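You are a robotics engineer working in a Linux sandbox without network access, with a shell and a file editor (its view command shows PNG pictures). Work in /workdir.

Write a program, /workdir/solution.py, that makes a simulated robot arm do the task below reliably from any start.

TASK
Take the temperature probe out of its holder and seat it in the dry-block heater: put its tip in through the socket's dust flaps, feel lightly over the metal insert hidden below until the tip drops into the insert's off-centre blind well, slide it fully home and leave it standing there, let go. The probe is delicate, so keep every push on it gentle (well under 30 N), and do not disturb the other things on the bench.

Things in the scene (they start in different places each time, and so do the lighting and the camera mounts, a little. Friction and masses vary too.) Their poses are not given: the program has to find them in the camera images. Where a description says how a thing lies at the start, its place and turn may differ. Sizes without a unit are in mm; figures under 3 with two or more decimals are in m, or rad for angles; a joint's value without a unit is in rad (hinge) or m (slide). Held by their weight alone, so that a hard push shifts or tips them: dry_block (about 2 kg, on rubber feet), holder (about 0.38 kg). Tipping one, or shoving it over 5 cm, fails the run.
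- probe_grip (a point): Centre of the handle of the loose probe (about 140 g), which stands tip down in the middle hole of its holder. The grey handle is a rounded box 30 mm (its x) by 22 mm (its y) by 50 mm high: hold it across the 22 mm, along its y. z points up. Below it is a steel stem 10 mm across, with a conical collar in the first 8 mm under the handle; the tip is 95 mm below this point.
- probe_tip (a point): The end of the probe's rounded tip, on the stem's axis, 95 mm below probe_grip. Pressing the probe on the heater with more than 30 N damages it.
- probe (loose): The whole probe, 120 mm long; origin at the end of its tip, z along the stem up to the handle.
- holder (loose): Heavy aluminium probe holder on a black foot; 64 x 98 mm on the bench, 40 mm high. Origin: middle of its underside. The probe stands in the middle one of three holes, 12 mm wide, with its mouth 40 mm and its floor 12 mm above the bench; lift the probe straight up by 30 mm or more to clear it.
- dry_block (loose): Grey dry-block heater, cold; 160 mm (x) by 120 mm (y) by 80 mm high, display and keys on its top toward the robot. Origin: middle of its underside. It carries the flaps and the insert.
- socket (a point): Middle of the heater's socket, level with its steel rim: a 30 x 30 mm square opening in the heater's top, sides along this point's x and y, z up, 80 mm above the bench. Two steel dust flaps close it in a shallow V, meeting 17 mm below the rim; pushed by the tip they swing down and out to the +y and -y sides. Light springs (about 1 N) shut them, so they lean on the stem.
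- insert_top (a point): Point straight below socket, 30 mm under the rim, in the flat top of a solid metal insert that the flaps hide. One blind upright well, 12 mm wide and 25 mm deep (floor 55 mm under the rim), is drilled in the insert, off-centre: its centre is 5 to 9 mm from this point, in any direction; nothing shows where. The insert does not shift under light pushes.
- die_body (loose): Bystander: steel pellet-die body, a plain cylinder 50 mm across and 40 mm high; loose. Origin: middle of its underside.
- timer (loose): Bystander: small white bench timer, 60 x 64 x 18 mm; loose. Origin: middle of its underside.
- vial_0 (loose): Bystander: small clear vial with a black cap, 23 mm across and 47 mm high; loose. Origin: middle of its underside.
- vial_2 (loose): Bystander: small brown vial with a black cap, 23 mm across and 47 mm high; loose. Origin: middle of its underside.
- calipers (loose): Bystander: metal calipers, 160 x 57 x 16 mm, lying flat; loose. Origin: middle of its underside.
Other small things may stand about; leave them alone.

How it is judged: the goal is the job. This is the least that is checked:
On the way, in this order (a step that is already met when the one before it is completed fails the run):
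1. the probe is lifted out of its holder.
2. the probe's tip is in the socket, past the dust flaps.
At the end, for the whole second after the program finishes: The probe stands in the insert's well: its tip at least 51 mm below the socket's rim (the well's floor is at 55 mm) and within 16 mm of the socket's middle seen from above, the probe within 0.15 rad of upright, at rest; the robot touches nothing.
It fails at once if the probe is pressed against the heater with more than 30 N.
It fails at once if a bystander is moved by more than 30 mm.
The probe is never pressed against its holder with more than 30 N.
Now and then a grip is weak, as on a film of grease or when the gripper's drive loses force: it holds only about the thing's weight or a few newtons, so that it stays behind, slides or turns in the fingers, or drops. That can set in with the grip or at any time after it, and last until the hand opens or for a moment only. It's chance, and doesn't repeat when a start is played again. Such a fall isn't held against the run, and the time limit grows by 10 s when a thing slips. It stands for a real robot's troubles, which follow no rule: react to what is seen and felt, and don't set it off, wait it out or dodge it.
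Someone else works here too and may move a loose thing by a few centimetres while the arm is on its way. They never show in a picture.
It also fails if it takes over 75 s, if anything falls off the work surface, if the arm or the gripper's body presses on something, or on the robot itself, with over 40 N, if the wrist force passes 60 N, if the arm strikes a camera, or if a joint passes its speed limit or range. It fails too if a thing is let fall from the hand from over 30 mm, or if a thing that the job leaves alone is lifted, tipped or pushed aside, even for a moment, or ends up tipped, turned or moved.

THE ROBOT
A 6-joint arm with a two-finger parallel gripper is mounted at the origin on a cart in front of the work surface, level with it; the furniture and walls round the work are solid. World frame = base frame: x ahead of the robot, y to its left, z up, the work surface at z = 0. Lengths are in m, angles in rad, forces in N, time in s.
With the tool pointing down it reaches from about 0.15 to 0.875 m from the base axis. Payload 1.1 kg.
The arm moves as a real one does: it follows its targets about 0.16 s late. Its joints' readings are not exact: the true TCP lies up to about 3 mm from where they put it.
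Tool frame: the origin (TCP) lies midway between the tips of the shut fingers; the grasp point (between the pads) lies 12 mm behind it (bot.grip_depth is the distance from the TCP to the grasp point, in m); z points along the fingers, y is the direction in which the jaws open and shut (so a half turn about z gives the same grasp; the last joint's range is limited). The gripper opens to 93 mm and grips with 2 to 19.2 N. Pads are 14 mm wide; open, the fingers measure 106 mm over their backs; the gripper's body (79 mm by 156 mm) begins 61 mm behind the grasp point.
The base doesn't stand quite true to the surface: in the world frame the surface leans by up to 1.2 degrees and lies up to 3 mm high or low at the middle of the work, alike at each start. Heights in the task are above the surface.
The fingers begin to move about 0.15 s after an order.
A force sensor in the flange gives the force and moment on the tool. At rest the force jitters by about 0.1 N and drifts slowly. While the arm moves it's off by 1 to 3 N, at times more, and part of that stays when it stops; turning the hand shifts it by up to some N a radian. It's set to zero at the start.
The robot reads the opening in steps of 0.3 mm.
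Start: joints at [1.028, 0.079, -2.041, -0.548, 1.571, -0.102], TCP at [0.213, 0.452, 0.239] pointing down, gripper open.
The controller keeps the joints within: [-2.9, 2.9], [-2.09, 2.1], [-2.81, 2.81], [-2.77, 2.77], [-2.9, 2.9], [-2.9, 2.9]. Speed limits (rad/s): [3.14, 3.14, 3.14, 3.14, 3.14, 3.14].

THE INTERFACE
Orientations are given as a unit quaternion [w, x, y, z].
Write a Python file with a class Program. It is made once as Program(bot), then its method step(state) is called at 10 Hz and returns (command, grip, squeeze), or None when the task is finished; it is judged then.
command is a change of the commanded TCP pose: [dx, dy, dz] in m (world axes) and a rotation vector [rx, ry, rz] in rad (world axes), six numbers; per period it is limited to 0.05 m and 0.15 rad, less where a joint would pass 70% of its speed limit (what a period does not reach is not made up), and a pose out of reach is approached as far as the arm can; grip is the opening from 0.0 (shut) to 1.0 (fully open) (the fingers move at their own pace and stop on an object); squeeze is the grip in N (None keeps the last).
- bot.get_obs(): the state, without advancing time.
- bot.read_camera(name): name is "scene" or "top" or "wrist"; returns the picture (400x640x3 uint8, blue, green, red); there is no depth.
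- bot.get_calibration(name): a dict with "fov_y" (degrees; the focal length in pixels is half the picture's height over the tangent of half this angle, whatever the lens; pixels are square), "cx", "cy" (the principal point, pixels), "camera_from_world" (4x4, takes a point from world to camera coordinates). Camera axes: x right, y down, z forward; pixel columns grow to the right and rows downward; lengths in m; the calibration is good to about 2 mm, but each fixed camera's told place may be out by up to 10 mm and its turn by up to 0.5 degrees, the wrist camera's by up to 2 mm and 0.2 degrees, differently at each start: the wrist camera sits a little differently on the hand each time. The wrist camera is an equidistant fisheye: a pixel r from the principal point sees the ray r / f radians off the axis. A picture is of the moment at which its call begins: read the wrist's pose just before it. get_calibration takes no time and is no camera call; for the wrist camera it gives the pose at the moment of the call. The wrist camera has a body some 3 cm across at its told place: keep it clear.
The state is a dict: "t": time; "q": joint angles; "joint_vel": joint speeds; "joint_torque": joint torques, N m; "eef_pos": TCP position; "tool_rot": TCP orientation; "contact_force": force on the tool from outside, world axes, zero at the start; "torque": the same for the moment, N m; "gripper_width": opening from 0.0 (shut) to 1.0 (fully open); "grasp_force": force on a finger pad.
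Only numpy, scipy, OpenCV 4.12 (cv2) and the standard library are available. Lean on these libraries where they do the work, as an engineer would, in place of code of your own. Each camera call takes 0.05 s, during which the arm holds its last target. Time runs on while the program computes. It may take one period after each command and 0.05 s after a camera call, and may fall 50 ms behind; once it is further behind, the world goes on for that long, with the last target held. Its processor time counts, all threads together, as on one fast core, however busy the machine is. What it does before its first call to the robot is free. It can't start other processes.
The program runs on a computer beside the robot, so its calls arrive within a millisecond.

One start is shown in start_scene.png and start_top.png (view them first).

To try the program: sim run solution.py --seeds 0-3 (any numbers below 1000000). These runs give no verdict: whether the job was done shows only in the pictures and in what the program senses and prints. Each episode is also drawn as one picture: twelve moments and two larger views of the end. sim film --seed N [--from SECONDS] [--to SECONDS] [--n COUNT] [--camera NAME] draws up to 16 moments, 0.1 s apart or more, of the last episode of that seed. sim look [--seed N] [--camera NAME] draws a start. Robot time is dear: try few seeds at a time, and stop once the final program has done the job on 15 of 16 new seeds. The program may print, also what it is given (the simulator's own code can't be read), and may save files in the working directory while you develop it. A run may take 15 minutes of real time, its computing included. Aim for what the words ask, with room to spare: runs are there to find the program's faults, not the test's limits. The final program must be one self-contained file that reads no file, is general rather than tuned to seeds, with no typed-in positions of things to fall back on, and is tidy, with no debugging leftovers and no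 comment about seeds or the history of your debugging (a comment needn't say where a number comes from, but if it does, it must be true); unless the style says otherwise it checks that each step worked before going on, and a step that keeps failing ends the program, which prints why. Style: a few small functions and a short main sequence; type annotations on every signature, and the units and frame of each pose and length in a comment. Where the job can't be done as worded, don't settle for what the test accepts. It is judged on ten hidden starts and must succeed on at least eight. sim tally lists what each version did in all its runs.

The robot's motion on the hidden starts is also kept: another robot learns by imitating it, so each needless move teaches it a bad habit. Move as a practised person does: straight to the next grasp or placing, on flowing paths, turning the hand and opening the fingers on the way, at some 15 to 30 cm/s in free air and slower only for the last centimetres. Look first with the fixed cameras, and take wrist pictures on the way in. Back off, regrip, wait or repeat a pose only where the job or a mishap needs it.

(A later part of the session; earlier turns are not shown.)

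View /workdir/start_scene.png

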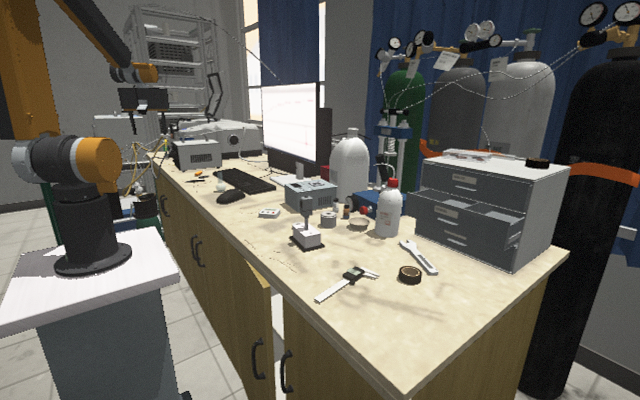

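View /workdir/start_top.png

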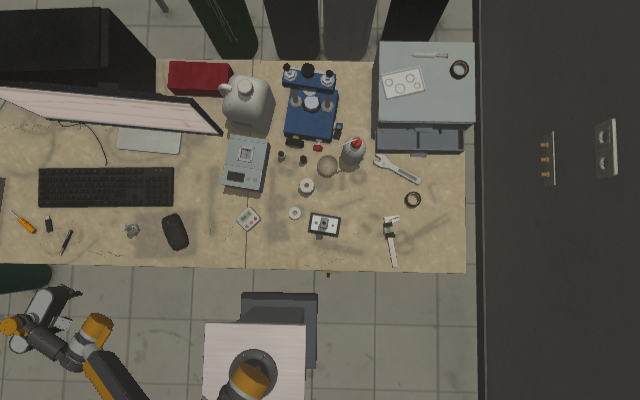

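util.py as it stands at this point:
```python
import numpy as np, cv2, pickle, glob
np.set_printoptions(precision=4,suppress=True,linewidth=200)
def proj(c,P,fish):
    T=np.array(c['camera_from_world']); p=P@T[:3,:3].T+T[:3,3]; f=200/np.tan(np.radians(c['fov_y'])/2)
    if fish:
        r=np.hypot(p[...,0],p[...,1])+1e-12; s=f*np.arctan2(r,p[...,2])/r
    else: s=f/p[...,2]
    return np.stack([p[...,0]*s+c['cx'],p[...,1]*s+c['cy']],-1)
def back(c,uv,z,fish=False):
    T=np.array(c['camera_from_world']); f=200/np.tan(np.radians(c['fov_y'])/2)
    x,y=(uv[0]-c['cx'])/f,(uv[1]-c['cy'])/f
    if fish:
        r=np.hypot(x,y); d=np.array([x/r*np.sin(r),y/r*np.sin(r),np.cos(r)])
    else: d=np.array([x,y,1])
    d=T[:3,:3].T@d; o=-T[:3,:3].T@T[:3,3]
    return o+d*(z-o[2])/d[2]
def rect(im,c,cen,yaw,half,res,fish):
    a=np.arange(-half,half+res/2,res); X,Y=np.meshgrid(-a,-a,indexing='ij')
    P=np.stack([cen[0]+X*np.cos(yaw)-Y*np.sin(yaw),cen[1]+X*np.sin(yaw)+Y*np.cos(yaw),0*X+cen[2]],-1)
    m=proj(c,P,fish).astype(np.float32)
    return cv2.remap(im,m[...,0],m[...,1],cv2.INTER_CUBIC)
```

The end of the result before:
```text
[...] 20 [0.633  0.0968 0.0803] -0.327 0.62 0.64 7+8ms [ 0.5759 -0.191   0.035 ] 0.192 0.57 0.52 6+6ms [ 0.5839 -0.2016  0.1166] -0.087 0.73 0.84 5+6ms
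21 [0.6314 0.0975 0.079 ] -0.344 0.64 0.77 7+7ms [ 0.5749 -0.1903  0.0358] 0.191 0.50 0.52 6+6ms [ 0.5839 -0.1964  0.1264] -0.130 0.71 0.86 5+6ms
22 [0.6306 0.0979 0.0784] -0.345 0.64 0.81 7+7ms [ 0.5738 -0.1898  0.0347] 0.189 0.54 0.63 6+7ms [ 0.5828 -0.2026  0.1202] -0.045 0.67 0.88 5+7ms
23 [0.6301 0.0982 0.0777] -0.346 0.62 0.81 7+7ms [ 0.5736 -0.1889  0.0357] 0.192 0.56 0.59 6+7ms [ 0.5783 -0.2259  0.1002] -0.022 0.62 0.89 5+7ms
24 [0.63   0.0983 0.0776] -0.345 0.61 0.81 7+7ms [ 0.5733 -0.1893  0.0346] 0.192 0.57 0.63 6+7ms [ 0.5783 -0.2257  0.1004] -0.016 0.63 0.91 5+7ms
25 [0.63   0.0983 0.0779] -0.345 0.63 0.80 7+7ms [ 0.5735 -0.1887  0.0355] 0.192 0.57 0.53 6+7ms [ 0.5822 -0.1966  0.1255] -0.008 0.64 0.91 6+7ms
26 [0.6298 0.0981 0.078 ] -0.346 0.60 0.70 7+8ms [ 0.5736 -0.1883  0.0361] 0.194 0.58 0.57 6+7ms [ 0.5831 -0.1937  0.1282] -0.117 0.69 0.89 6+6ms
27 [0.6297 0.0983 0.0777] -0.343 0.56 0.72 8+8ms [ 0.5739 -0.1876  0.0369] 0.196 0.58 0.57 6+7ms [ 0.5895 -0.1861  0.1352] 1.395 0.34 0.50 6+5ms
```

```bash
cd /workdir; python3 -c "
from util import *
log,pics=pickle.load(open('data/e0.pkl','rb'))
r=[rect(pics[i][1],pics[i][2],[.72,.09,z],0,.06,.0003,True) for z in (.12,.135,.15) for i in (13,20,21,27)]
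for x in r: cv2.drawMarker(x,(200,200),(0,0,255))
cv2.imwrite('v.png',np.vstack([np.hstack(r[i:i+4]) for i in (0,4,8)]))"
```

View /workdir/v.png

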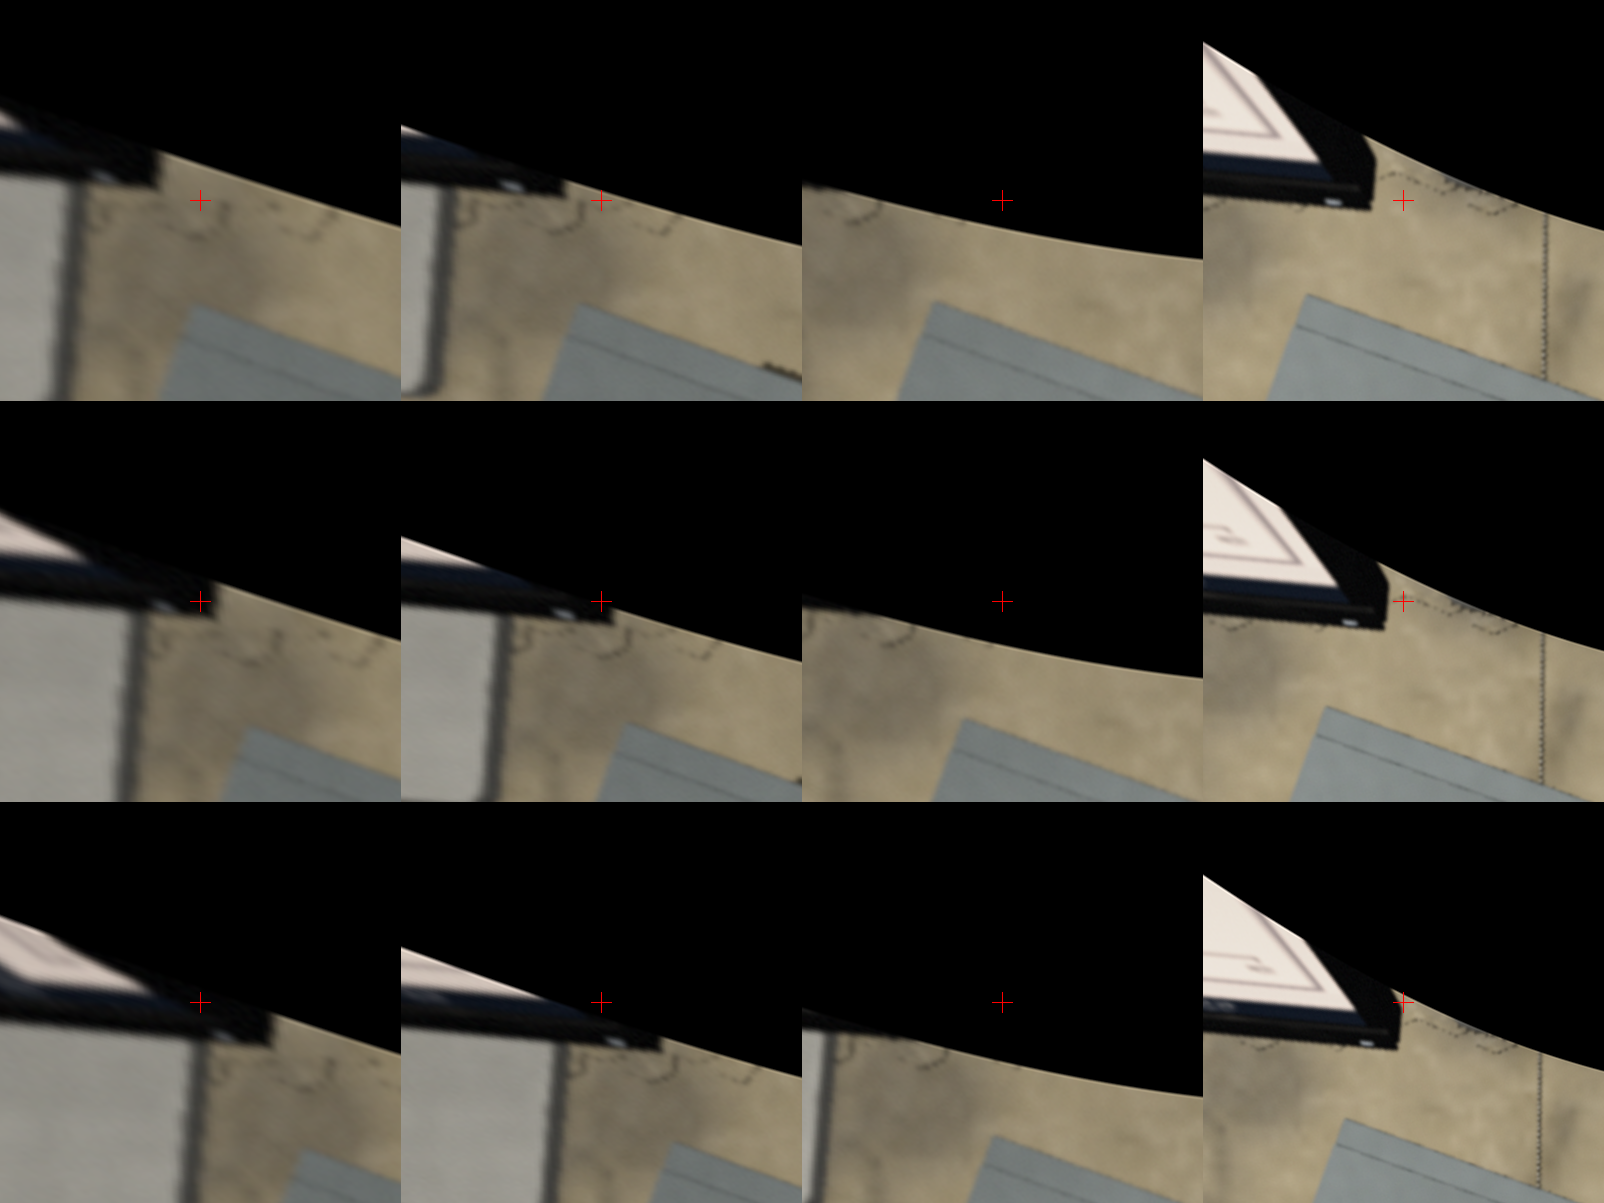

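```bash
cd /workdir; cat > mot.py <<'E'

PERIOD = 0.1
LEAN = 0.5
PROBE_LENGTH = 0.120
GRIP_HEIGHT = 0.088
Steps = Generator[tuple, None, Any]

def grasp_in_probe(depth):
    rot = Rotation.from_euler("y", -LEAN) * Rotation.from_euler("x", np.pi)
    return Pose(GRIP_HEIGHT * UP + rot.apply(depth * UP), rot)

class Arm:
    def __init__(self, bot):
        self.bot = bot
        self.state = bot.get_obs()
        self.target = self.tcp
        self.velocity = np.zeros(3)
        self.spin = np.zeros(3)
        self.opening, self.squeeze = 1.0, 19.0
        self.ticks = 0
    @property
    def tcp(self):
        return Pose(np.array(self.state["eef_pos"]), Rotation.from_quat(np.roll(self.state["tool_rot"], -1)))
    @property
    def force(self): return np.array(self.state["contact_force"])
    def view(self, name="wrist"):
        self.state = self.bot.get_obs()
        calibration = self.bot.get_calibration(name)
        return View(self.bot.read_camera(name), calibration, name == "wrist")
    def send(self, shift, turn=np.zeros(3)):
        self.target = Pose(self.target.pos + shift, Rotation.from_rotvec(turn) * self.target.rot)
        self.velocity, self.spin = shift / PERIOD, turn / PERIOD
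        self.ticks += 1
        yield np.r_[shift, turn], self.opening, self.squeeze
    def hold(self, n):
        for _ in range(n): yield from self.send(np.zeros(3))
    def move(self, goal, speed, near=0.0, look=None, end_speed=0.0):
        while True:
            if look and self.ticks % 3 == 0: look()
            aim = goal()
            gap, turn = aim.pos - self.target.pos, (aim.rot * self.target.rot.inv()).as_rotvec()
            distance, angle = np.linalg.norm(gap), np.linalg.norm(turn)
            if distance <= max(near, 3e-4) and (near or angle < 0.005): return
            pace = min(speed, np.sqrt(end_speed ** 2 + 0.8 * distance) , distance / PERIOD)
            velocity = self.velocity + limit(gap / max(distance, 1e-9) * pace - self.velocity, 0.08)
            share = min(1.0, 1.3 * np.linalg.norm(velocity) * PERIOD / max(distance - near, 1e-6))
            spin = self.spin + limit(limit(turn * share / PERIOD, 1.2) - self.spin, 0.4)
            yield from self.send(velocity * PERIOD, spin * PERIOD)

def limit(v, size):
    return v * min(1.0, size / max(np.linalg.norm(v), 1e-12))

def leaning(axis, yaw):
    side = np.cross(UP, axis / np.linalg.norm(axis))
    return Rotation.from_rotvec(side) * Rotation.from_rotvec(yaw * UP)

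class Program:
    def __init__(s, bot):
        cv2.setNumThreads(1)
        s.arm = Arm(bot); s.grasp = grasp_in_probe(bot.grip_depth); s.g = s.main(); s.held=False
    def step(s, st):
        s.arm.state = st
        return next(s.g, None)
    def track(s, v, M, p, least):
        a, sc = search(v, M, p.pos, (.06, .06), p.yaw + np.arange(-.4, .41, .05), .002)
        b, q = refine(v, M, a)
        print(f"{s.arm.state['t']:.2f}", 'HE' if M is HEATER else 'HO', b.pos, f'{b.yaw:.3f} {sc:.2f} {q:.2f}')
        return b if sc > least and q > .5 else None
    def look(s):
        if np.linalg.norm((s.arm.tcp.pos - s.holder.pos)[:2]) > .25: return
        v = s.arm.view()
        s.heater = s.track(v, HEATER, s.heater, .4) or s.heater
        h = s.track(v, HOLDER, s.holder, .4)
        if not h: return
        s.holder = h
        a, sc = search(v, HANDLE, h.pos + .092 * UP, (.014, .014), h.yaw + np.arange(-1.5, 1.55, .1), .0007)
        pivot = h.pos - .0115 * UP
        b, q = refine(v, HANDLE, Pose(a.pos, leaning(a.pos - pivot, a.yaw)), .0005)
        print('   HA', b.pos, b.pos - h.pos, f'{b.yaw:.3f} {sc:.2f} {q:.2f}')
        rot = leaning(b.pos - pivot, b.yaw)
        s.probe = Pose(b.pos - rot.apply(.12 * UP), rot)
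    def look2(s):
        v = s.arm.view()
        if np.linalg.norm((s.arm.tcp.pos - s.heater.pos)[:2]) > .04: s.heater = s.track(v, HEATER, s.heater, .35) or s.heater
        s.inhand(v)
    def inhand(s, v):
        nom = s.arm.tcp * s.grasp.inv() * upright(.12 * UP, 0)
        b, q = refine(v, HANDLE, nom)
        print(f"{s.arm.state['t']:.2f}", '   IH', (nom.inv() * b).pos * 1e3, f'{(nom.inv() * b).yaw:.3f} {q:.2f}', s.arm.state['gripper_width'] * 93, s.arm.state['grasp_force'])
        return (nom.inv() * b).pos
    def main(s):
        arm = s.arm
        v = arm.view('top')
        s.heater, _ = search(v, HEATER, np.array([.58, 0, .08]), (.22, .3), np.arange(-.9, .91, .06), .003)
        s.holder, _ = search(v, HOLDER, np.array([.53, -.15, .04]), (.22, .3), np.arange(-1.57, 1.57, .08), .003)
        s.probe = s.holder.shifted(-.028 * UP)
        arm.opening = .62
        at = lambda h: (lambda: s.probe * upright(h * UP, 0) * s.grasp)
        yield from arm.move(at(.09), .3, .03, s.look, .1)
        yield from arm.move(at(.05), .15, .008, s.look, .08)
        yield from arm.move(at(0), .1, 0, s.look)
        yield from arm.hold(1)
        arm.opening = 0
        yield from arm.hold(8)
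        s.inhand(arm.view())
        yield from arm.move(at(.04), .12, .008, None, .12)
        d = s.inhand(arm.view()); d[2] = 0
        hand = upright(-d, 0) * s.grasp
        yield from arm.move(lambda: upright([*s.probe.pos[:2], s.heater.pos[2] + .03], s.probe.yaw) * hand, .2, .04, s.look2, .2)
        over = lambda h: (lambda: upright(s.heater.apply([.006, 0, h]), 0) * hand)
        yield from arm.move(over(.025), .25, .01, s.look2, .05)
        yield from arm.move(over(-.022), .06, 0, s.look2)
        yield from arm.hold(4)
        f0 = arm.force
        while (arm.force - f0)[2] < 3 and (arm.target * hand.inv()).pos[2] > s.heater.pos[2] - .054:
            yield from arm.send(-.0004 * UP)
        yield from arm.hold(6)
        s.inhand(arm.view())
        for k in range(80):
            a = k * .1 + s.heater.yaw
            f = arm.force - f0
            if np.linalg.norm(f) > 14: break
            if k % 10 == 9: s.inhand(arm.view())
            yield from arm.send(.0006 * np.array([-np.sin(a), np.cos(a), 0]) + UP * np.clip((f[2] - 4) * 2e-5, -1e-4, 1e-4))
        yield from arm.hold(3)
E
cat > rec.py <<'E'

import pickle, time as _time
np.set_printoptions(precision=4, suppress=True, linewidth=200)
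_P = Program
class _Bot:
    def __init__(s, bot): s.b = bot; s.pics = []; s.grip_depth = bot.grip_depth
    def get_obs(s): return s.b.get_obs()
    def get_calibration(s, n): return s.b.get_calibration(n)
    def read_camera(s, n):
        c, o = s.b.get_calibration(n), s.b.get_obs(); im = s.b.read_camera(n); s.pics.append((n, im, c, o)); return im
class Program(_P):
    def __init__(s, bot):
        s._b = _Bot(bot); s._log = []; s._name = f'data/r{_time.time():.3f}.pkl'; print(s._name); super().__init__(s._b)
    def step(s, st):
        r = None
        try: r = super().step(st)
        finally:
            s._log.append((st, s.arm.target.pos.copy()))
            if r is None or st['t'] > 73: pickle.dump((s._log, s._b.pics), open(s._name, 'wb'))
        return r
E
cat vis.py mot.py rec.py > dev.py; sim run dev.py --seeds 0
cat > show.py <<'E'
from util import *
import sys
log,pics=pickle.load(open(sys.argv[1] if sys.argv[1]!='-' else sorted(glob.glob('data/r*'))[-1],'rb'))
a,b=float(sys.argv[2]),float(sys.argv[3]); np.set_printoptions(precision=2,floatmode='fixed')
L=[l for l in log if a<=l[0]['t']<=b]; o0,p0=L[0]
for o,p in L: print(f"{o['t']:.2f}",(p-p0)*1e3,(o['eef_pos']-p0)*1e3,o['contact_force']-o0['contact_force'],(o['torque']-o0['torque'])*10,f"{o['gripper_width']*93:.1f} {o['grasp_force']:.1f}")
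E
python3 show.py - 4 30
```

```text
seed 0: ran (21.57 s, 0.07 s of it while the program computed)
  peaks (forces smoothed over 0.04 s; joint_speed as a share of its limit): {'wrist_N': 6.93, 'joint_speed': 0.25}
  printed:
    data/r1799213951.857.pkl
    2.23 HE [0.6306 0.0973 0.08  ] -0.341 0.63 0.71
    2.23 HO [ 0.5758 -0.1902  0.0344] 0.203 0.54 0.64
       HA [ 0.5861 -0.1965  0.1264] [ 0.0103 -0.0063  0.0919] -0.157 0.61 0.84
    2.58 HE [0.6313 0.0976 0.0804] -0.335 0.61 0.73
    2.58 HO [ 0.5765 -0.1904  0.0337] 0.200 0.59 0.70
       HA [ 0.587  -0.1979  0.123 ] [ 0.0105 -0.0075  0.0893] -0.130 0.70 0.92
    2.92 HE [0.6311 0.0977 0.0801] -0.341 0.61 0.71
    2.92 HO [ 0.5766 -0.1899  0.0338] 0.197 0.65 0.86
       HA [ 0.5858 -0.1952  0.1257] [ 0.0092 -0.0054  0.0919] -0.098 0.75 0.83
    2.98 HE [0.631  0.0979 0.0797] -0.342 0.60 0.67
    2.98 HO [ 0.5767 -0.1899  0.0344] 0.197 0.68 0.93
       HA [ 0.5859 -0.1951  0.1263] [ 0.0092 -0.0053  0.092 ] -0.137 0.73 0.81
    3.33 HE [0.631  0.0975 0.0803] -0.339 0.63 0.70
    3.33 HO [ 0.5767 -0.1899  0.0334] 0.197 0.58 0.66
       HA [ 0.586  -0.1947  0.1255] [ 0.0092 -0.0048  0.0921] -0.147 0.74 0.97
    3.67 HE [0.6307 0.097  0.0803] -0.340 0.64 0.75
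    3.67 HO [ 0.5765 -0.19    0.0362] 0.194 0.55 0.71
       HA [ 0.5861 -0.195   0.1283] [ 0.0096 -0.005   0.0921] -0.128 0.72 0.94
    4.03 HE [0.6305 0.0965 0.0802] -0.335 0.56 0.64
    4.03 HO [ 0.5765 -0.1909  0.0329] 0.197 0.46 0.51
       HA [ 0.5859 -0.1954  0.1283] [ 0.0094 -0.0045  0.0954] -0.139 0.70 0.94
    5.08    IH [-0.1846 -1.2577 -3.5809] 0.018 0.91 21.92271262886598 18.981648087501526
    5.42    IH [-0.0757 -1.1956 -3.2396] 0.012 0.88 21.92271262886598 18.97434264421463
    5.67 HE [0.6306 0.0974 0.0801] -0.338 0.64 0.73
    5.67    IH [-0.245  -1.2752 -4.0814] 0.014 0.92 21.92271262886598 18.974609076976776
    5.72 HE [0.6305 0.0977 0.0798] -0.339 0.64 0.72
    5.72    IH [-0.2589 -1.3403 -4.234 ] 0.013 0.94 21.92271262886598 18.97420585155487
    6.08 HE [0.6319 0.0991 0.0808] -0.318 0.59 0.71
    6.08    IH [-0.0057 -1.2766 -3.8428] 0.001 0.94 21.92271262886598 18.974647521972656
    6.42 HE [0.6311 0.0986 0.0802] -0.332 0.63 0.68
    6.42    IH [-0.1135 -1.2684 -3.1898] -0.004 0.97 21.92271262886598 18.97460013628006
    6.78 HE [0.6304 0.0988 0.0792] -0.339 0.64 0.75
    6.78    IH [-0.0555 -1.1925 -3.1023] -0.001 0.91 21.92271262886598 18.97454470396042
    7.12 HE [0.6299 0.0993 0.078 ] -0.339 0.56 0.67
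    7.12    IH [-0.0979 -1.2827 -4.0499] 0.003 0.94 21.92271262886598 18.97430509328842
    7.47    IH [-0.0669 -1.2801 -3.598 ] 0.002 0.98 21.92271262886598 18.97422105073929
    7.83    IH [-0.0459 -1.1517 -3.1263] 0.002 0.84 21.92271262886598 18.974322080612183
    8.18    IH [-0.0128 -1.2307 -3.6972] 0.003 0.83 21.92271262886598 18.974235355854034
    11.53    IH [ 0.0518 -1.1516 -2.9856] 0.003 0.89 21.92271262886598 18.971621990203857
    12.47    IH [ 0.0139 -1.2569 -4.0397] 0.007 0.80 21.92271262886598 18.96507740020752
    13.53    IH [ 0.043  -1.1673 -3.4039] 0.009 0.91 21.92271262886598 18.971460163593292
    14.57    IH [-0.0702 -1.3229 -3.8338] -0.002 0.97 21.92271262886598 18.97642582654953
    15.62    IH [-0.102  -1.3059 -4.0287] 0.002 0.83 21.92271262886598 19.000132083892822
    16.68    IH [ 0.0681 -1.1498 -3.1578] 0.004 0.92 21.92271262886598 18.98561328649521
    17.73    IH [ 0.028  -1.2539 -3.3532] 0.002 0.94 21.92271262886598 18.976039588451385
    18.77    IH [-0.0828 -1.2482 -3.176 ] -0.008 0.92 21.92271262886598 18.971832990646362
    19.82    IH [-0.0154 -1.2775 -3.5983] -0.001 0.94 21.92271262886598 18.970966637134552
seed 0 drawn, picture: /workdir/pics/film_4_0.png
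1 run
4.03 [0.00 0.00 0.00] [ 1.73  0.93 13.02] [0.00 0.00 0.00] [0.00 0.00 0.00] 57.6 0.0
4.17 [0.00 0.00 0.00] [0.19 1.40 1.72] [ 0.13 -1.00 -0.48] [-0.17  0.19 -0.03] 57.6 0.0
4.28 [0.00 0.00 0.00] [0.14 0.65 0.57] [ 0.66 -0.94  0.11] [-0.18  0.01 -0.06] 57.6 0.0
4.38 [0.00 0.00 0.00] [0.11 0.01 0.63] [ 0.12 -0.78 -0.42] [-0.22  0.13 -0.10] 57.6 0.0
4.47 [0.00 0.00 0.00] [ 0.12 -0.20  0.77] [ 0.30 -0.56 -0.58] [-0.18  0.12 -0.07] 51.2 0.0
4.58 [0.00 0.00 0.00] [ 0.09 -0.25  0.77] [ 0.19 -0.87 -0.47] [-0.24  0.05 -0.07] 25.4 0.0
4.67 [0.00 0.00 0.00] [ 0.15 -0.04  0.76] [0.02 0.17 0.22] [ 2.01 -0.53  0.60] 21.9 19.0
4.78 [0.00 0.00 0.00] [ 0.19 -0.06  0.78] [-0.10 -0.04  0.81] [ 2.01 -0.55  0.57] 21.9 19.0
4.88 [0.00 0.00 0.00] [ 0.17 -0.00  0.72] [-0.01 -0.21  0.94] [ 1.70 -0.77  0.44] 21.9 19.0
4.97 [0.00 0.00 0.00] [0.20 0.04 0.72] [-0.01 -0.26  0.92] [ 1.43 -0.85  0.40] 21.9 19.0
5.08 [ 0.70 -0.34  7.96] [0.19 0.05 0.68] [ 0.10 -0.34  1.29] [ 1.38 -1.02  0.39] 21.9 19.0
5.22 [ 1.75 -0.84 19.91] [0.18 0.07 0.65] [ 0.39 -0.39  1.72] [ 1.00 -1.84  0.29] 21.9 19.0
5.33 [ 2.80 -1.35 31.85] [-0.72  0.23  2.20] [ 0.59 -0.86 -4.10] [-0.35  0.31 -0.08] 21.9 19.0
5.42 [ 0.54  0.06 50.82] [-0.38  0.05 11.37] [-0.18 -0.98 -2.77] [-0.14  1.30 -0.15] 21.9 19.0
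5.58 [-2.18  1.74 70.56] [ 2.12 -1.14 29.78] [-0.16 -0.77 -2.15] [ 0.06  1.44 -0.04] 21.9 19.0
5.67 [-2.89  9.55 85.58] [ 1.71 -0.80 43.35] [ 1.11 -1.12 -1.53] [-0.07  1.35 -0.16] 21.9 19.0
5.88 [-1.59 23.29 95.62] [-1.46  1.83 69.99] [ 0.43 -1.66 -0.89] [ 0.10  1.52 -0.29] 21.9 19.0
5.97 [  1.72  42.72 100.39] [-2.61  6.64 78.47] [-0.13 -1.70 -0.74] [ 0.08  2.13 -0.33] 21.9 19.0
6.08 [  6.97  67.16 100.14] [-1.66 17.18 90.26] [-0.53 -0.48 -0.42] [ 0.00  1.89 -0.33] 21.9 19.0
6.22 [12.23 91.60 99.88] [  1.95  39.55 100.40] [-1.23 -2.25 -0.32] [-0.14  1.81 -0.45] 21.9 19.0
6.33 [ 17.49 116.04  99.63] [  5.28  56.80 100.90] [-1.32 -1.73  0.43] [ 0.04  1.96 -0.28] 21.9 19.0
6.42 [ 22.65 140.50  99.29] [  9.85  79.66 100.55] [-1.36 -0.59 -1.72] [ 0.45  1.79 -0.14] 21.9 19.0
6.58 [ 27.81 164.95  98.96] [ 15.82 111.80 100.79] [-1.08 -0.55 -0.78] [ 0.44  1.82 -0.08] 21.9 19.0
6.67 [ 32.97 189.41  98.62] [ 19.81 130.25 100.71] [-0.36 -0.75 -0.37] [ 0.26  2.06 -0.21] 21.9 19.0
6.78 [ 37.97 213.90  98.05] [ 24.70 153.14 100.41] [-0.74 -0.51 -1.00] [ 0.39  1.90 -0.06] 21.9 19.0
6.92 [ 42.98 238.39  97.47] [ 31.13 185.10  99.91] [-1.34  0.45 -0.18] [ 0.33  1.94 -0.05] 21.9 19.0
7.03 [ 47.30 259.53  96.97] [ 35.09 203.54  99.60] [-0.33 -0.99 -0.88] [-0.05  1.94 -0.29] 21.9 19.0
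7.12 [ 50.42 276.45  95.96] [ 39.83 226.33  99.11] [-0.97  0.79  0.48] [0.60 1.78 0.00] 21.9 19.0
7.28 [ 52.70 288.84  95.23] [ 45.43 255.58  98.25] [-0.42  0.32 -1.40] [ 0.55  1.82 -0.00] 21.9 19.0
7.38 [ 53.65 294.00  91.30] [ 48.46 268.83  97.48] [ 0.24  0.59 -0.81] [0.33 1.84 0.00] 21.9 19.0
7.47 [ 53.63 293.85  85.31] [ 51.23 282.00  96.35] [-0.31  1.42 -0.72] [0.76 1.68 0.14] 21.9 19.0
7.62 [ 53.60 293.70  79.31] [ 53.00 292.55  91.96] [-0.45  1.16 -1.56] [0.74 1.81 0.18] 21.9 19.0
7.72 [ 53.57 293.55  73.31] [ 53.58 293.59  88.33] [-0.81  1.02 -1.21] [0.59 1.91 0.10] 21.9 19.0
7.83 [ 53.54 293.40  67.31] [ 54.14 293.58  83.15] [-0.34  0.80 -0.88] [ 0.39  1.87 -0.08] 21.9 19.0
7.97 [ 53.51 293.25  61.31] [ 54.07 293.57  75.06] [-0.95  0.30 -0.94] [ 0.40  1.95 -0.02] 21.9 19.0
8.07 [ 53.49 293.10  55.32] [ 54.10 293.58  70.86] [-0.07  1.40 -0.66] [0.53 1.73 0.03] 21.9 19.0
8.18 [ 53.46 292.95  49.32] [ 53.89 293.56  65.05] [-0.80  1.00 -0.55] [ 0.52  1.87 -0.01] 21.9 19.0
8.32 [ 53.45 292.91  47.99] [ 53.48 293.53  56.66] [-0.57 -0.55  0.02] [ 0.23  1.70 -0.11] 21.9 19.0
8.43 [ 53.45 292.91  47.99] [ 53.70 293.59  52.87] [-0.53  0.29 -0.07] [ 0.22  1.57 -0.01] 21.9 19.0
8.53 [ 53.45 292.91  47.99] [ 53.42 293.62  49.41] [-0.52  0.88 -0.91] [ 0.43  1.71 -0.03] 21.9 19.0
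8.62 [ 53.45 292.91  47.99] [ 53.41 293.55  48.48] [-0.33  0.38 -0.81] [0.47 1.87 0.13] 21.9 19.0
8.72 [ 53.45 292.91  47.99] [ 53.51 293.35  48.54] [-0.21  0.72 -0.53] [0.58 1.73 0.07] 21.9 19.0
8.82 [ 53.45 292.91  47.59] [ 53.56 293.23  48.59] [-0.46  0.75 -0.72] [0.50 1.67 0.05] 21.9 19.0
8.93 [ 53.45 292.91  47.19] [ 53.57 293.13  48.60] [-0.46  0.70 -0.38] [0.58 1.75 0.12] 21.9 19.0
9.03 [ 53.45 292.91  46.79] [ 53.58 293.08  48.35] [-0.56  0.42 -0.42] [ 0.33  1.78 -0.02] 21.9 19.0
9.12 [ 53.45 292.91  46.39] [ 53.56 293.07  47.85] [-0.60  0.59 -0.28] [ 0.30  1.77 -0.01] 21.9 19.0
9.22 [ 53.45 292.91  45.99] [ 53.54 293.06  47.39] [-0.73  0.25 -0.62] [ 0.29  1.70 -0.04] 21.9 19.0
9.32 [ 53.45 292.91  45.59] [ 53.55 293.05  47.00] [-0.47  0.67 -0.30] [ 0.29  1.59 -0.02] 21.9 19.0
9.43 [ 53.45 292.91  45.19] [ 53.55 293.04  46.60] [-0.50  0.57 -0.31] [0.29 1.74 0.00] 21.9 19.0
9.53 [ 53.45 292.91  44.79] [ 53.54 293.07  46.17] [-0.19  0.53 -0.77] [ 0.44  1.71 -0.04] 21.9 19.0
9.62 [ 53.45 292.91  44.39] [ 53.53 293.05  45.76] [-0.14  0.60 -0.27] [0.46 1.67 0.00] 21.9 19.0
9.72 [ 53.45 292.91  43.99] [ 53.53 293.06  45.39] [-0.59  0.25 -0.78] [ 0.36  1.66 -0.06] 21.9 19.0
9.82 [ 53.45 292.91  43.59] [ 53.53 293.06  44.98] [-0.19  0.12 -0.61] [ 0.34  1.69 -0.07] 21.9 19.0
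9.93 [ 53.45 292.91  43.19] [ 53.52 293.04  44.56] [-0.09  0.24 -0.37] [ 0.35  1.64 -0.07] 21.9 19.0
10.03 [ 53.45 292.91  42.79] [ 53.53 293.06  44.18] [-0.62  0.36 -0.85] [ 0.30  1.73 -0.06] 21.9 19.0
10.12 [ 53.45 292.91  42.39] [ 53.50 293.05  43.75] [-0.32  0.75 -0.47] [ 0.43  1.60 -0.01] 21.9 19.0
10.22 [ 53.45 292.91  41.99] [ 53.50 293.05  43.34] [-0.59  0.56 -0.31] [ 0.33  1.76 -0.09] 21.9 19.0
10.32 [ 53.45 292.91  41.59] [ 53.49 293.05  42.91] [-0.35  0.42 -0.22] [ 0.27  1.72 -0.11] 21.9 19.0
10.43 [ 53.45 292.91  41.19] [ 53.49 293.04  42.55] [-0.08  0.36 -0.34] [ 0.29  1.73 -0.01] 21.9 19.0
10.53 [ 53.45 292.91  40.79] [ 53.49 293.05  42.15] [-0.46  0.50 -0.52] [ 0.41  1.87 -0.09] 21.9 19.0
10.62 [ 53.45 292.91  40.39] [ 53.47 293.04  41.72] [-0.39  0.50 -0.26] [0.33 1.80 0.03] 21.9 19.0
10.72 [ 53.45 292.91  39.99] [ 53.53 293.07  41.48] [-0.59  0.27  0.32] [ 0.29  1.44 -0.01] 21.9 19.0
10.82 [ 53.45 292.91  39.59] [ 53.60 293.05  41.33] [-0.74  0.27  1.38] [ 0.27  1.00 -0.09] 21.9 19.0
10.93 [ 53.45 292.91  39.59] [ 53.69 293.06  41.23] [-0.98  0.55  2.40] [ 0.17  0.50 -0.08] 21.9 19.0
11.03 [ 53.45 292.91  39.59] [ 53.76 293.05  41.10] [-1.15  0.62  4.03] [ 0.08 -0.28 -0.11] 21.9 19.0
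11.12 [ 53.45 292.91  39.59] [ 53.83 293.07  41.05] [-1.26  0.38  4.53] [ 0.02 -0.37 -0.10] 21.9 19.0
11.22 [ 53.45 292.91  39.59] [ 53.93 293.08  41.03] [-1.29  0.43  5.16] [-0.05 -0.66 -0.16] 21.9 19.0
11.32 [ 53.45 292.91  39.59] [ 53.97 293.07  40.99] [-1.79  0.49  5.53] [-0.06 -0.86 -0.11] 21.9 19.0
11.43 [ 53.45 292.91  39.59] [ 53.98 293.08  40.96] [-1.57  0.37  6.11] [-0.03 -1.10 -0.16] 21.9 19.0
11.53 [ 53.65 293.48  39.64] [ 54.00 293.08  40.96] [-1.74  0.34  6.15] [-0.11 -1.08 -0.19] 21.9 19.0
11.68 [ 53.79 294.06  39.70] [ 54.00 293.06  40.95] [-1.85  0.10  6.10] [-0.15 -1.15 -0.12] 21.9 19.0
11.78 [ 53.88 294.66  39.76] [ 54.12 293.09  40.96] [-1.49  0.41  6.11] [-0.11 -1.05 -0.13] 21.9 19.0
11.88 [ 53.90 295.26  39.80] [ 54.38 293.09  40.98] [-1.59  0.17  5.76] [-0.24 -1.31 -0.16] 21.9 19.0
11.97 [ 53.86 295.85  39.85] [ 54.53 293.22  40.97] [-1.10 -0.35  5.56] [-1.03 -1.41 -0.54] 21.9 19.0
12.07 [ 53.77 296.45  39.90] [ 54.61 293.55  40.97] [-0.81 -0.33  5.52] [-2.19 -2.26 -0.89] 21.9 19.0
12.18 [ 53.61 297.03  39.94] [ 54.60 294.29  40.97] [-0.32 -1.07  5.36] [-3.11 -3.42 -1.15] 21.9 19.0
12.28 [ 53.40 297.59  39.98] [ 54.50 295.10  40.96] [-0.40 -1.09  5.61] [-4.01 -4.11 -1.37] 21.9 19.0
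12.38 [ 53.14 298.12  40.03] [ 54.40 295.62  40.97] [-0.30 -1.20  5.58] [-4.79 -4.57 -1.67] 21.9 19.0
12.47 [ 52.82 298.63  40.10] [ 54.20 296.89  40.92] [-0.56 -0.07  6.78] [-2.10 -4.18 -0.78] 21.9 19.0
12.62 [ 52.45 299.11  40.16] [ 54.08 297.61  40.97] [ 0.19 -0.85  6.40] [-3.37 -4.82 -1.25] 21.9 19.0
12.72 [ 52.03 299.54  40.23] [ 54.02 297.99  40.96] [ 0.12 -0.69  6.48] [-3.28 -4.88 -1.18] 21.9 19.0
12.82 [ 51.58 299.93  40.29] [ 53.93 298.46  40.96] [ 0.40 -0.70  6.32] [-3.25 -4.91 -1.22] 21.9 19.0
12.93 [ 51.09 300.28  40.36] [ 53.77 298.93  40.92] [ 0.42 -1.11  7.03] [-3.39 -5.94 -1.26] 21.9 19.0
13.03 [ 50.56 300.57  40.44] [ 53.49 299.37  40.92] [ 0.60 -1.18  7.23] [-2.56 -6.21 -1.02] 21.9 19.0
13.12 [ 50.01 300.81  40.52] [ 52.97 299.91  40.91] [ 0.62 -0.64  7.25] [-2.29 -6.54 -1.00] 21.9 19.0
13.22 [ 49.44 300.99  40.59] [ 52.41 300.37  40.90] [ 0.51 -0.84  6.80] [-2.02 -6.41 -0.85] 21.9 19.0
13.32 [ 48.86 301.12  40.65] [ 51.80 300.71  40.84] [ 0.36 -0.85  6.31] [-1.80 -6.23 -0.77] 21.9 19.0
13.43 [ 48.26 301.18  40.74] [ 50.55 301.01  40.11] [-2.76 -0.09  7.86] [-2.01 -0.18 -0.85] 21.9 19.0
13.53 [ 47.66 301.19  40.80] [ 49.93 301.03  40.08] [-1.77 -0.37  6.39] [-2.41 -1.42 -0.93] 21.9 19.0
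13.68 [ 47.06 301.14  40.74] [ 47.70 300.83  37.95] [-0.87 -0.71 -0.15] [-2.93  2.51 -1.20] 21.9 19.0
13.78 [ 46.47 301.02  40.66] [ 46.96 300.79  37.58] [-0.25 -0.90 -0.65] [-2.86  1.91 -1.08] 21.9 19.0
13.88 [ 45.90 300.85  40.58] [ 46.68 301.09  38.58] [-0.69  0.03 -0.57] [-1.60  1.95 -0.68] 21.9 19.0
13.97 [ 45.34 300.62  40.51] [ 46.37 301.37  39.56] [-1.26  0.23 -0.10] [-0.83  2.07 -0.38] 21.9 19.0
14.07 [ 44.81 300.34  40.43] [ 45.96 301.39  40.15] [-0.43  0.60 -0.83] [-0.35  2.11 -0.23] 21.9 19.0
14.18 [ 44.31 300.01  40.35] [ 45.50 301.34  40.49] [-0.66  0.70 -0.81] [-0.32  2.01 -0.20] 21.9 19.0
14.28 [ 43.85 299.62  40.27] [ 45.00 301.30  40.63] [-0.54  0.33 -0.81] [-0.27  2.04 -0.27] 21.9 19.0
14.38 [ 43.43 299.20  40.19] [ 44.46 301.30  40.66] [-0.50  0.25 -0.64] [-0.33  1.96 -0.22] 21.9 19.0
14.47 [ 43.05 298.73  40.11] [ 44.00 300.94  40.64] [-0.34  0.23 -0.72] [-0.19  1.94 -0.20] 21.9 19.0
14.57 [ 42.72 298.23  40.03] [ 43.62 300.24  40.62] [-0.49  0.17 -0.66] [-0.12  2.09 -0.19] 21.9 19.0
14.72 [ 42.45 297.70  39.94] [ 43.21 299.39  40.58] [-0.40  0.60 -1.04] [0.58 1.79 0.12] 21.9 19.0
14.82 [ 42.22 297.14  39.86] [ 42.98 298.90  40.55] [-0.29  0.90 -0.79] [0.64 1.48 0.05] 21.9 19.0
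14.93 [ 42.06 296.57  39.78] [ 42.76 298.32  40.58] [ 0.13  0.58 -0.92] [0.72 1.23 0.18] 21.9 19.0
15.03 [ 41.95 295.97  39.70] [ 42.58 297.73  40.55] [-0.20  0.87 -0.43] [1.02 0.85 0.25] 21.9 19.0
15.12 [ 41.90 295.38  39.64] [ 42.46 297.16  40.61] [-0.38  1.18  0.18] [1.31 0.36 0.41] 21.9 19.0
15.22 [ 41.91 294.78  39.59] [ 42.39 296.61  40.65] [-0.13  1.26  0.83] [ 1.63 -0.10  0.45] 21.9 19.0
15.32 [ 41.98 294.18  39.54] [ 42.35 296.07  40.68] [-0.01  1.35  0.77] [ 2.08 -0.74  0.59] 21.9 19.0
15.43 [ 42.11 293.60  39.50] [ 42.38 295.52  40.71] [0.39 1.46 1.40] [ 2.55 -1.37  0.75] 21.9 19.0
15.53 [ 42.30 293.03  39.47] [ 42.45 294.98  40.73] [-0.13  1.65  1.50] [ 3.10 -1.72  1.05] 21.9 19.0
15.62 [ 42.54 292.48  39.44] [ 42.57 294.45  40.78] [0.75 2.27 2.10] [ 3.79 -2.21  1.25] 21.9 19.0
15.78 [ 42.84 291.96  39.43] [ 42.73 293.75  40.84] [0.49 2.85 2.52] [ 4.90 -2.80  1.62] 21.9 19.0
15.88 [ 43.19 291.47  39.43] [ 42.79 293.37  40.84] [0.29 3.03 3.45] [ 5.53 -3.05  1.82] 21.9 19.0
15.97 [ 43.59 291.02  39.44] [ 42.92 292.88  40.88] [0.14 3.93 3.70] [ 6.32 -3.54  2.14] 21.9 19.0
16.07 [ 44.02 290.61  39.48] [ 43.06 291.82  40.91] [-0.55  2.16  5.22] [ 3.00 -2.84  1.07] 21.9 19.0
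16.18 [ 44.50 290.24  39.51] [ 43.37 291.34  40.97] [-1.09  2.82  4.72] [ 4.73 -1.64  1.63] 21.9 19.0
16.27 [ 45.01 289.93  39.55] [ 44.00 290.43  40.97] [-0.81  1.33  5.61] [ 1.94 -2.35  0.58] 21.9 19.0
16.38 [ 45.55 289.67  39.61] [ 44.59 290.05  40.93] [-2.02  1.16  6.28] [ 1.91 -1.75  0.60] 21.9 19.0
16.48 [ 46.12 289.46  39.67] [ 45.08 289.73  40.92] [-1.48  1.78  6.17] [ 1.96 -1.82  0.51] 21.9 19.0
16.57 [ 46.70 289.31  39.73] [ 45.59 289.46  40.93] [-1.44  1.55  5.96] [ 1.87 -1.73  0.56] 21.9 19.0
16.68 [ 47.29 289.22  39.78] [ 46.11 289.19  40.94] [-1.52  1.68  6.08] [ 1.89 -1.60  0.55] 21.9 19.0
16.82 [ 47.89 289.19  39.83] [ 46.81 288.92  40.93] [-1.36  1.46  5.80] [ 1.65 -1.47  0.50] 21.9 19.0
16.93 [ 48.49 289.22  39.88] [ 47.24 288.79  40.90] [-1.17  1.09  5.63] [ 1.39 -1.41  0.32] 21.9 19.0
17.02 [ 49.08 289.31  39.93] [ 47.76 288.69  40.90] [-1.62  0.85  5.95] [ 1.02 -1.31  0.19] 21.9 19.0
17.12 [ 49.66 289.45  39.99] [ 48.36 288.62  40.92] [-1.50  0.87  6.18] [ 0.82 -1.29  0.18] 21.9 19.0
17.23 [ 50.23 289.66  40.04] [ 48.92 288.61  40.92] [-1.58  0.47  5.71] [ 0.43 -0.92  0.03] 21.9 19.0
17.32 [ 50.77 289.92  40.08] [ 49.53 288.66  40.92] [-1.73  0.53  5.39] [ 0.26 -1.11 -0.09] 21.9 19.0
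17.43 [ 51.28 290.23  40.12] [ 50.11 288.71  40.94] [-1.77  0.24  5.45] [ 0.17 -1.04 -0.07] 21.9 19.0
17.52 [ 51.76 290.59  40.16] [ 50.71 288.74  40.93] [-1.88  0.28  5.32] [-0.07 -1.07 -0.06] 21.9 19.0
17.62 [ 52.20 291.00  40.20] [ 51.26 288.79  40.93] [-1.90  0.22  4.91] [-0.10 -0.90 -0.08] 21.9 19.0
17.73 [ 52.59 291.45  40.23] [ 51.82 288.87  40.91] [-2.26  0.38  5.16] [-0.32 -0.97 -0.18] 21.9 19.0
17.88 [ 52.94 291.94  40.27] [ 52.44 289.25  40.92] [-1.68  0.09  5.18] [-1.28 -1.39 -0.46] 21.9 19.0
17.98 [ 53.24 292.46  40.32] [ 52.78 289.88  40.94] [-1.39 -0.19  5.84] [-2.10 -2.25 -0.80] 21.9 19.0
18.07 [ 53.49 293.01  40.38] [ 53.12 290.79  40.95] [-0.62 -0.17  5.95] [-2.18 -2.83 -0.85] 21.9 19.0
18.18 [ 53.68 293.58  40.42] [ 53.38 291.73  40.94] [-0.49 -0.50  5.37] [-2.35 -2.86 -0.91] 21.9 19.0
18.27 [ 53.81 294.16  40.46] [ 53.61 292.43  40.96] [-0.95 -0.70  5.49] [-2.37 -2.69 -0.96] 21.9 19.0
18.38 [ 53.89 294.76  40.52] [ 53.78 293.12  40.94] [-0.82 -0.75  5.94] [-2.53 -2.87 -1.01] 21.9 19.0
18.48 [ 53.90 295.36  40.57] [ 53.91 293.78  40.95] [-0.44 -1.08  5.77] [-2.78 -3.12 -1.08] 21.9 19.0
18.57 [ 53.85 295.95  40.62] [ 53.99 294.36  40.95] [-0.57 -1.15  6.16] [-3.13 -3.33 -1.28] 21.9 19.0
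18.68 [ 53.75 296.54  40.67] [ 54.02 294.89  40.95] [-0.25 -1.24  5.53] [-3.79 -3.43 -1.41] 21.9 19.0
18.77 [ 53.58 297.12  40.70] [ 54.00 295.48  40.96] [-0.23 -1.21  5.00] [-3.17 -3.66 -1.21] 21.9 19.0
18.93 [ 53.36 297.68  40.74] [ 53.84 296.78  41.00] [ 0.16 -1.11  5.14] [-2.64 -4.00 -1.08] 21.9 19.0
19.02 [ 53.09 298.21  40.77] [ 53.77 297.06  40.97] [ 0.33 -1.47  5.02] [-3.04 -4.40 -1.23] 21.9 19.0
19.12 [ 52.76 298.72  40.82] [ 53.70 297.49  40.99] [ 0.39 -1.48  5.44] [-3.18 -4.51 -1.20] 21.9 19.0
19.23 [ 52.38 299.18  40.87] [ 53.61 298.10  41.01] [ 0.10 -0.54  5.64] [-2.27 -3.99 -0.86] 21.9 19.0
19.32 [ 51.96 299.61  40.90] [ 53.47 298.70  40.97] [-0.13 -0.76  4.96] [-2.79 -3.55 -1.04] 21.9 19.0
19.43 [ 51.50 299.99  40.95] [ 53.23 299.12  40.92] [ 0.09 -0.90  6.08] [-3.02 -5.14 -1.11] 21.9 19.0
19.52 [ 51.00 300.33  41.01] [ 52.83 299.70  40.92] [ 0.50 -0.84  5.97] [-2.17 -5.16 -0.85] 21.9 19.0
19.62 [ 50.47 300.61  41.06] [ 52.33 300.21  40.87] [0.77 0.04 5.85] [-1.85 -5.38 -0.81] 21.9 19.0
19.73 [ 49.92 300.84  41.14] [ 51.40 300.70  40.37] [-2.68 -0.11  7.28] [-1.40  0.71 -0.59] 21.9 19.0
19.82 [ 49.35 301.02  41.19] [ 50.69 300.85  40.34] [-1.45 -0.71  5.89] [-2.64 -1.43 -1.05] 21.9 19.0
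19.98 [ 49.35 301.02  41.19] [ 49.78 301.01  40.07] [-1.05 -0.95  4.56] [-2.60 -0.73 -1.08] 21.9 19.0
20.07 [ 49.35 301.02  41.19] [ 49.06 301.10  39.81] [-0.25 -0.08  0.40] [-2.23  2.68 -0.90] 21.9 19.0
20.18 [ 49.35 301.02  41.19] [ 48.07 301.05  38.82] [-0.53 -0.61  0.22] [-2.78  2.61 -1.09] 21.9 19.0
20.27 [ 49.35 301.02  41.19] [ 48.09 301.08  38.97] [-0.87 -0.77 -0.65] [-2.38  3.30 -0.94] 21.9 19.0
```

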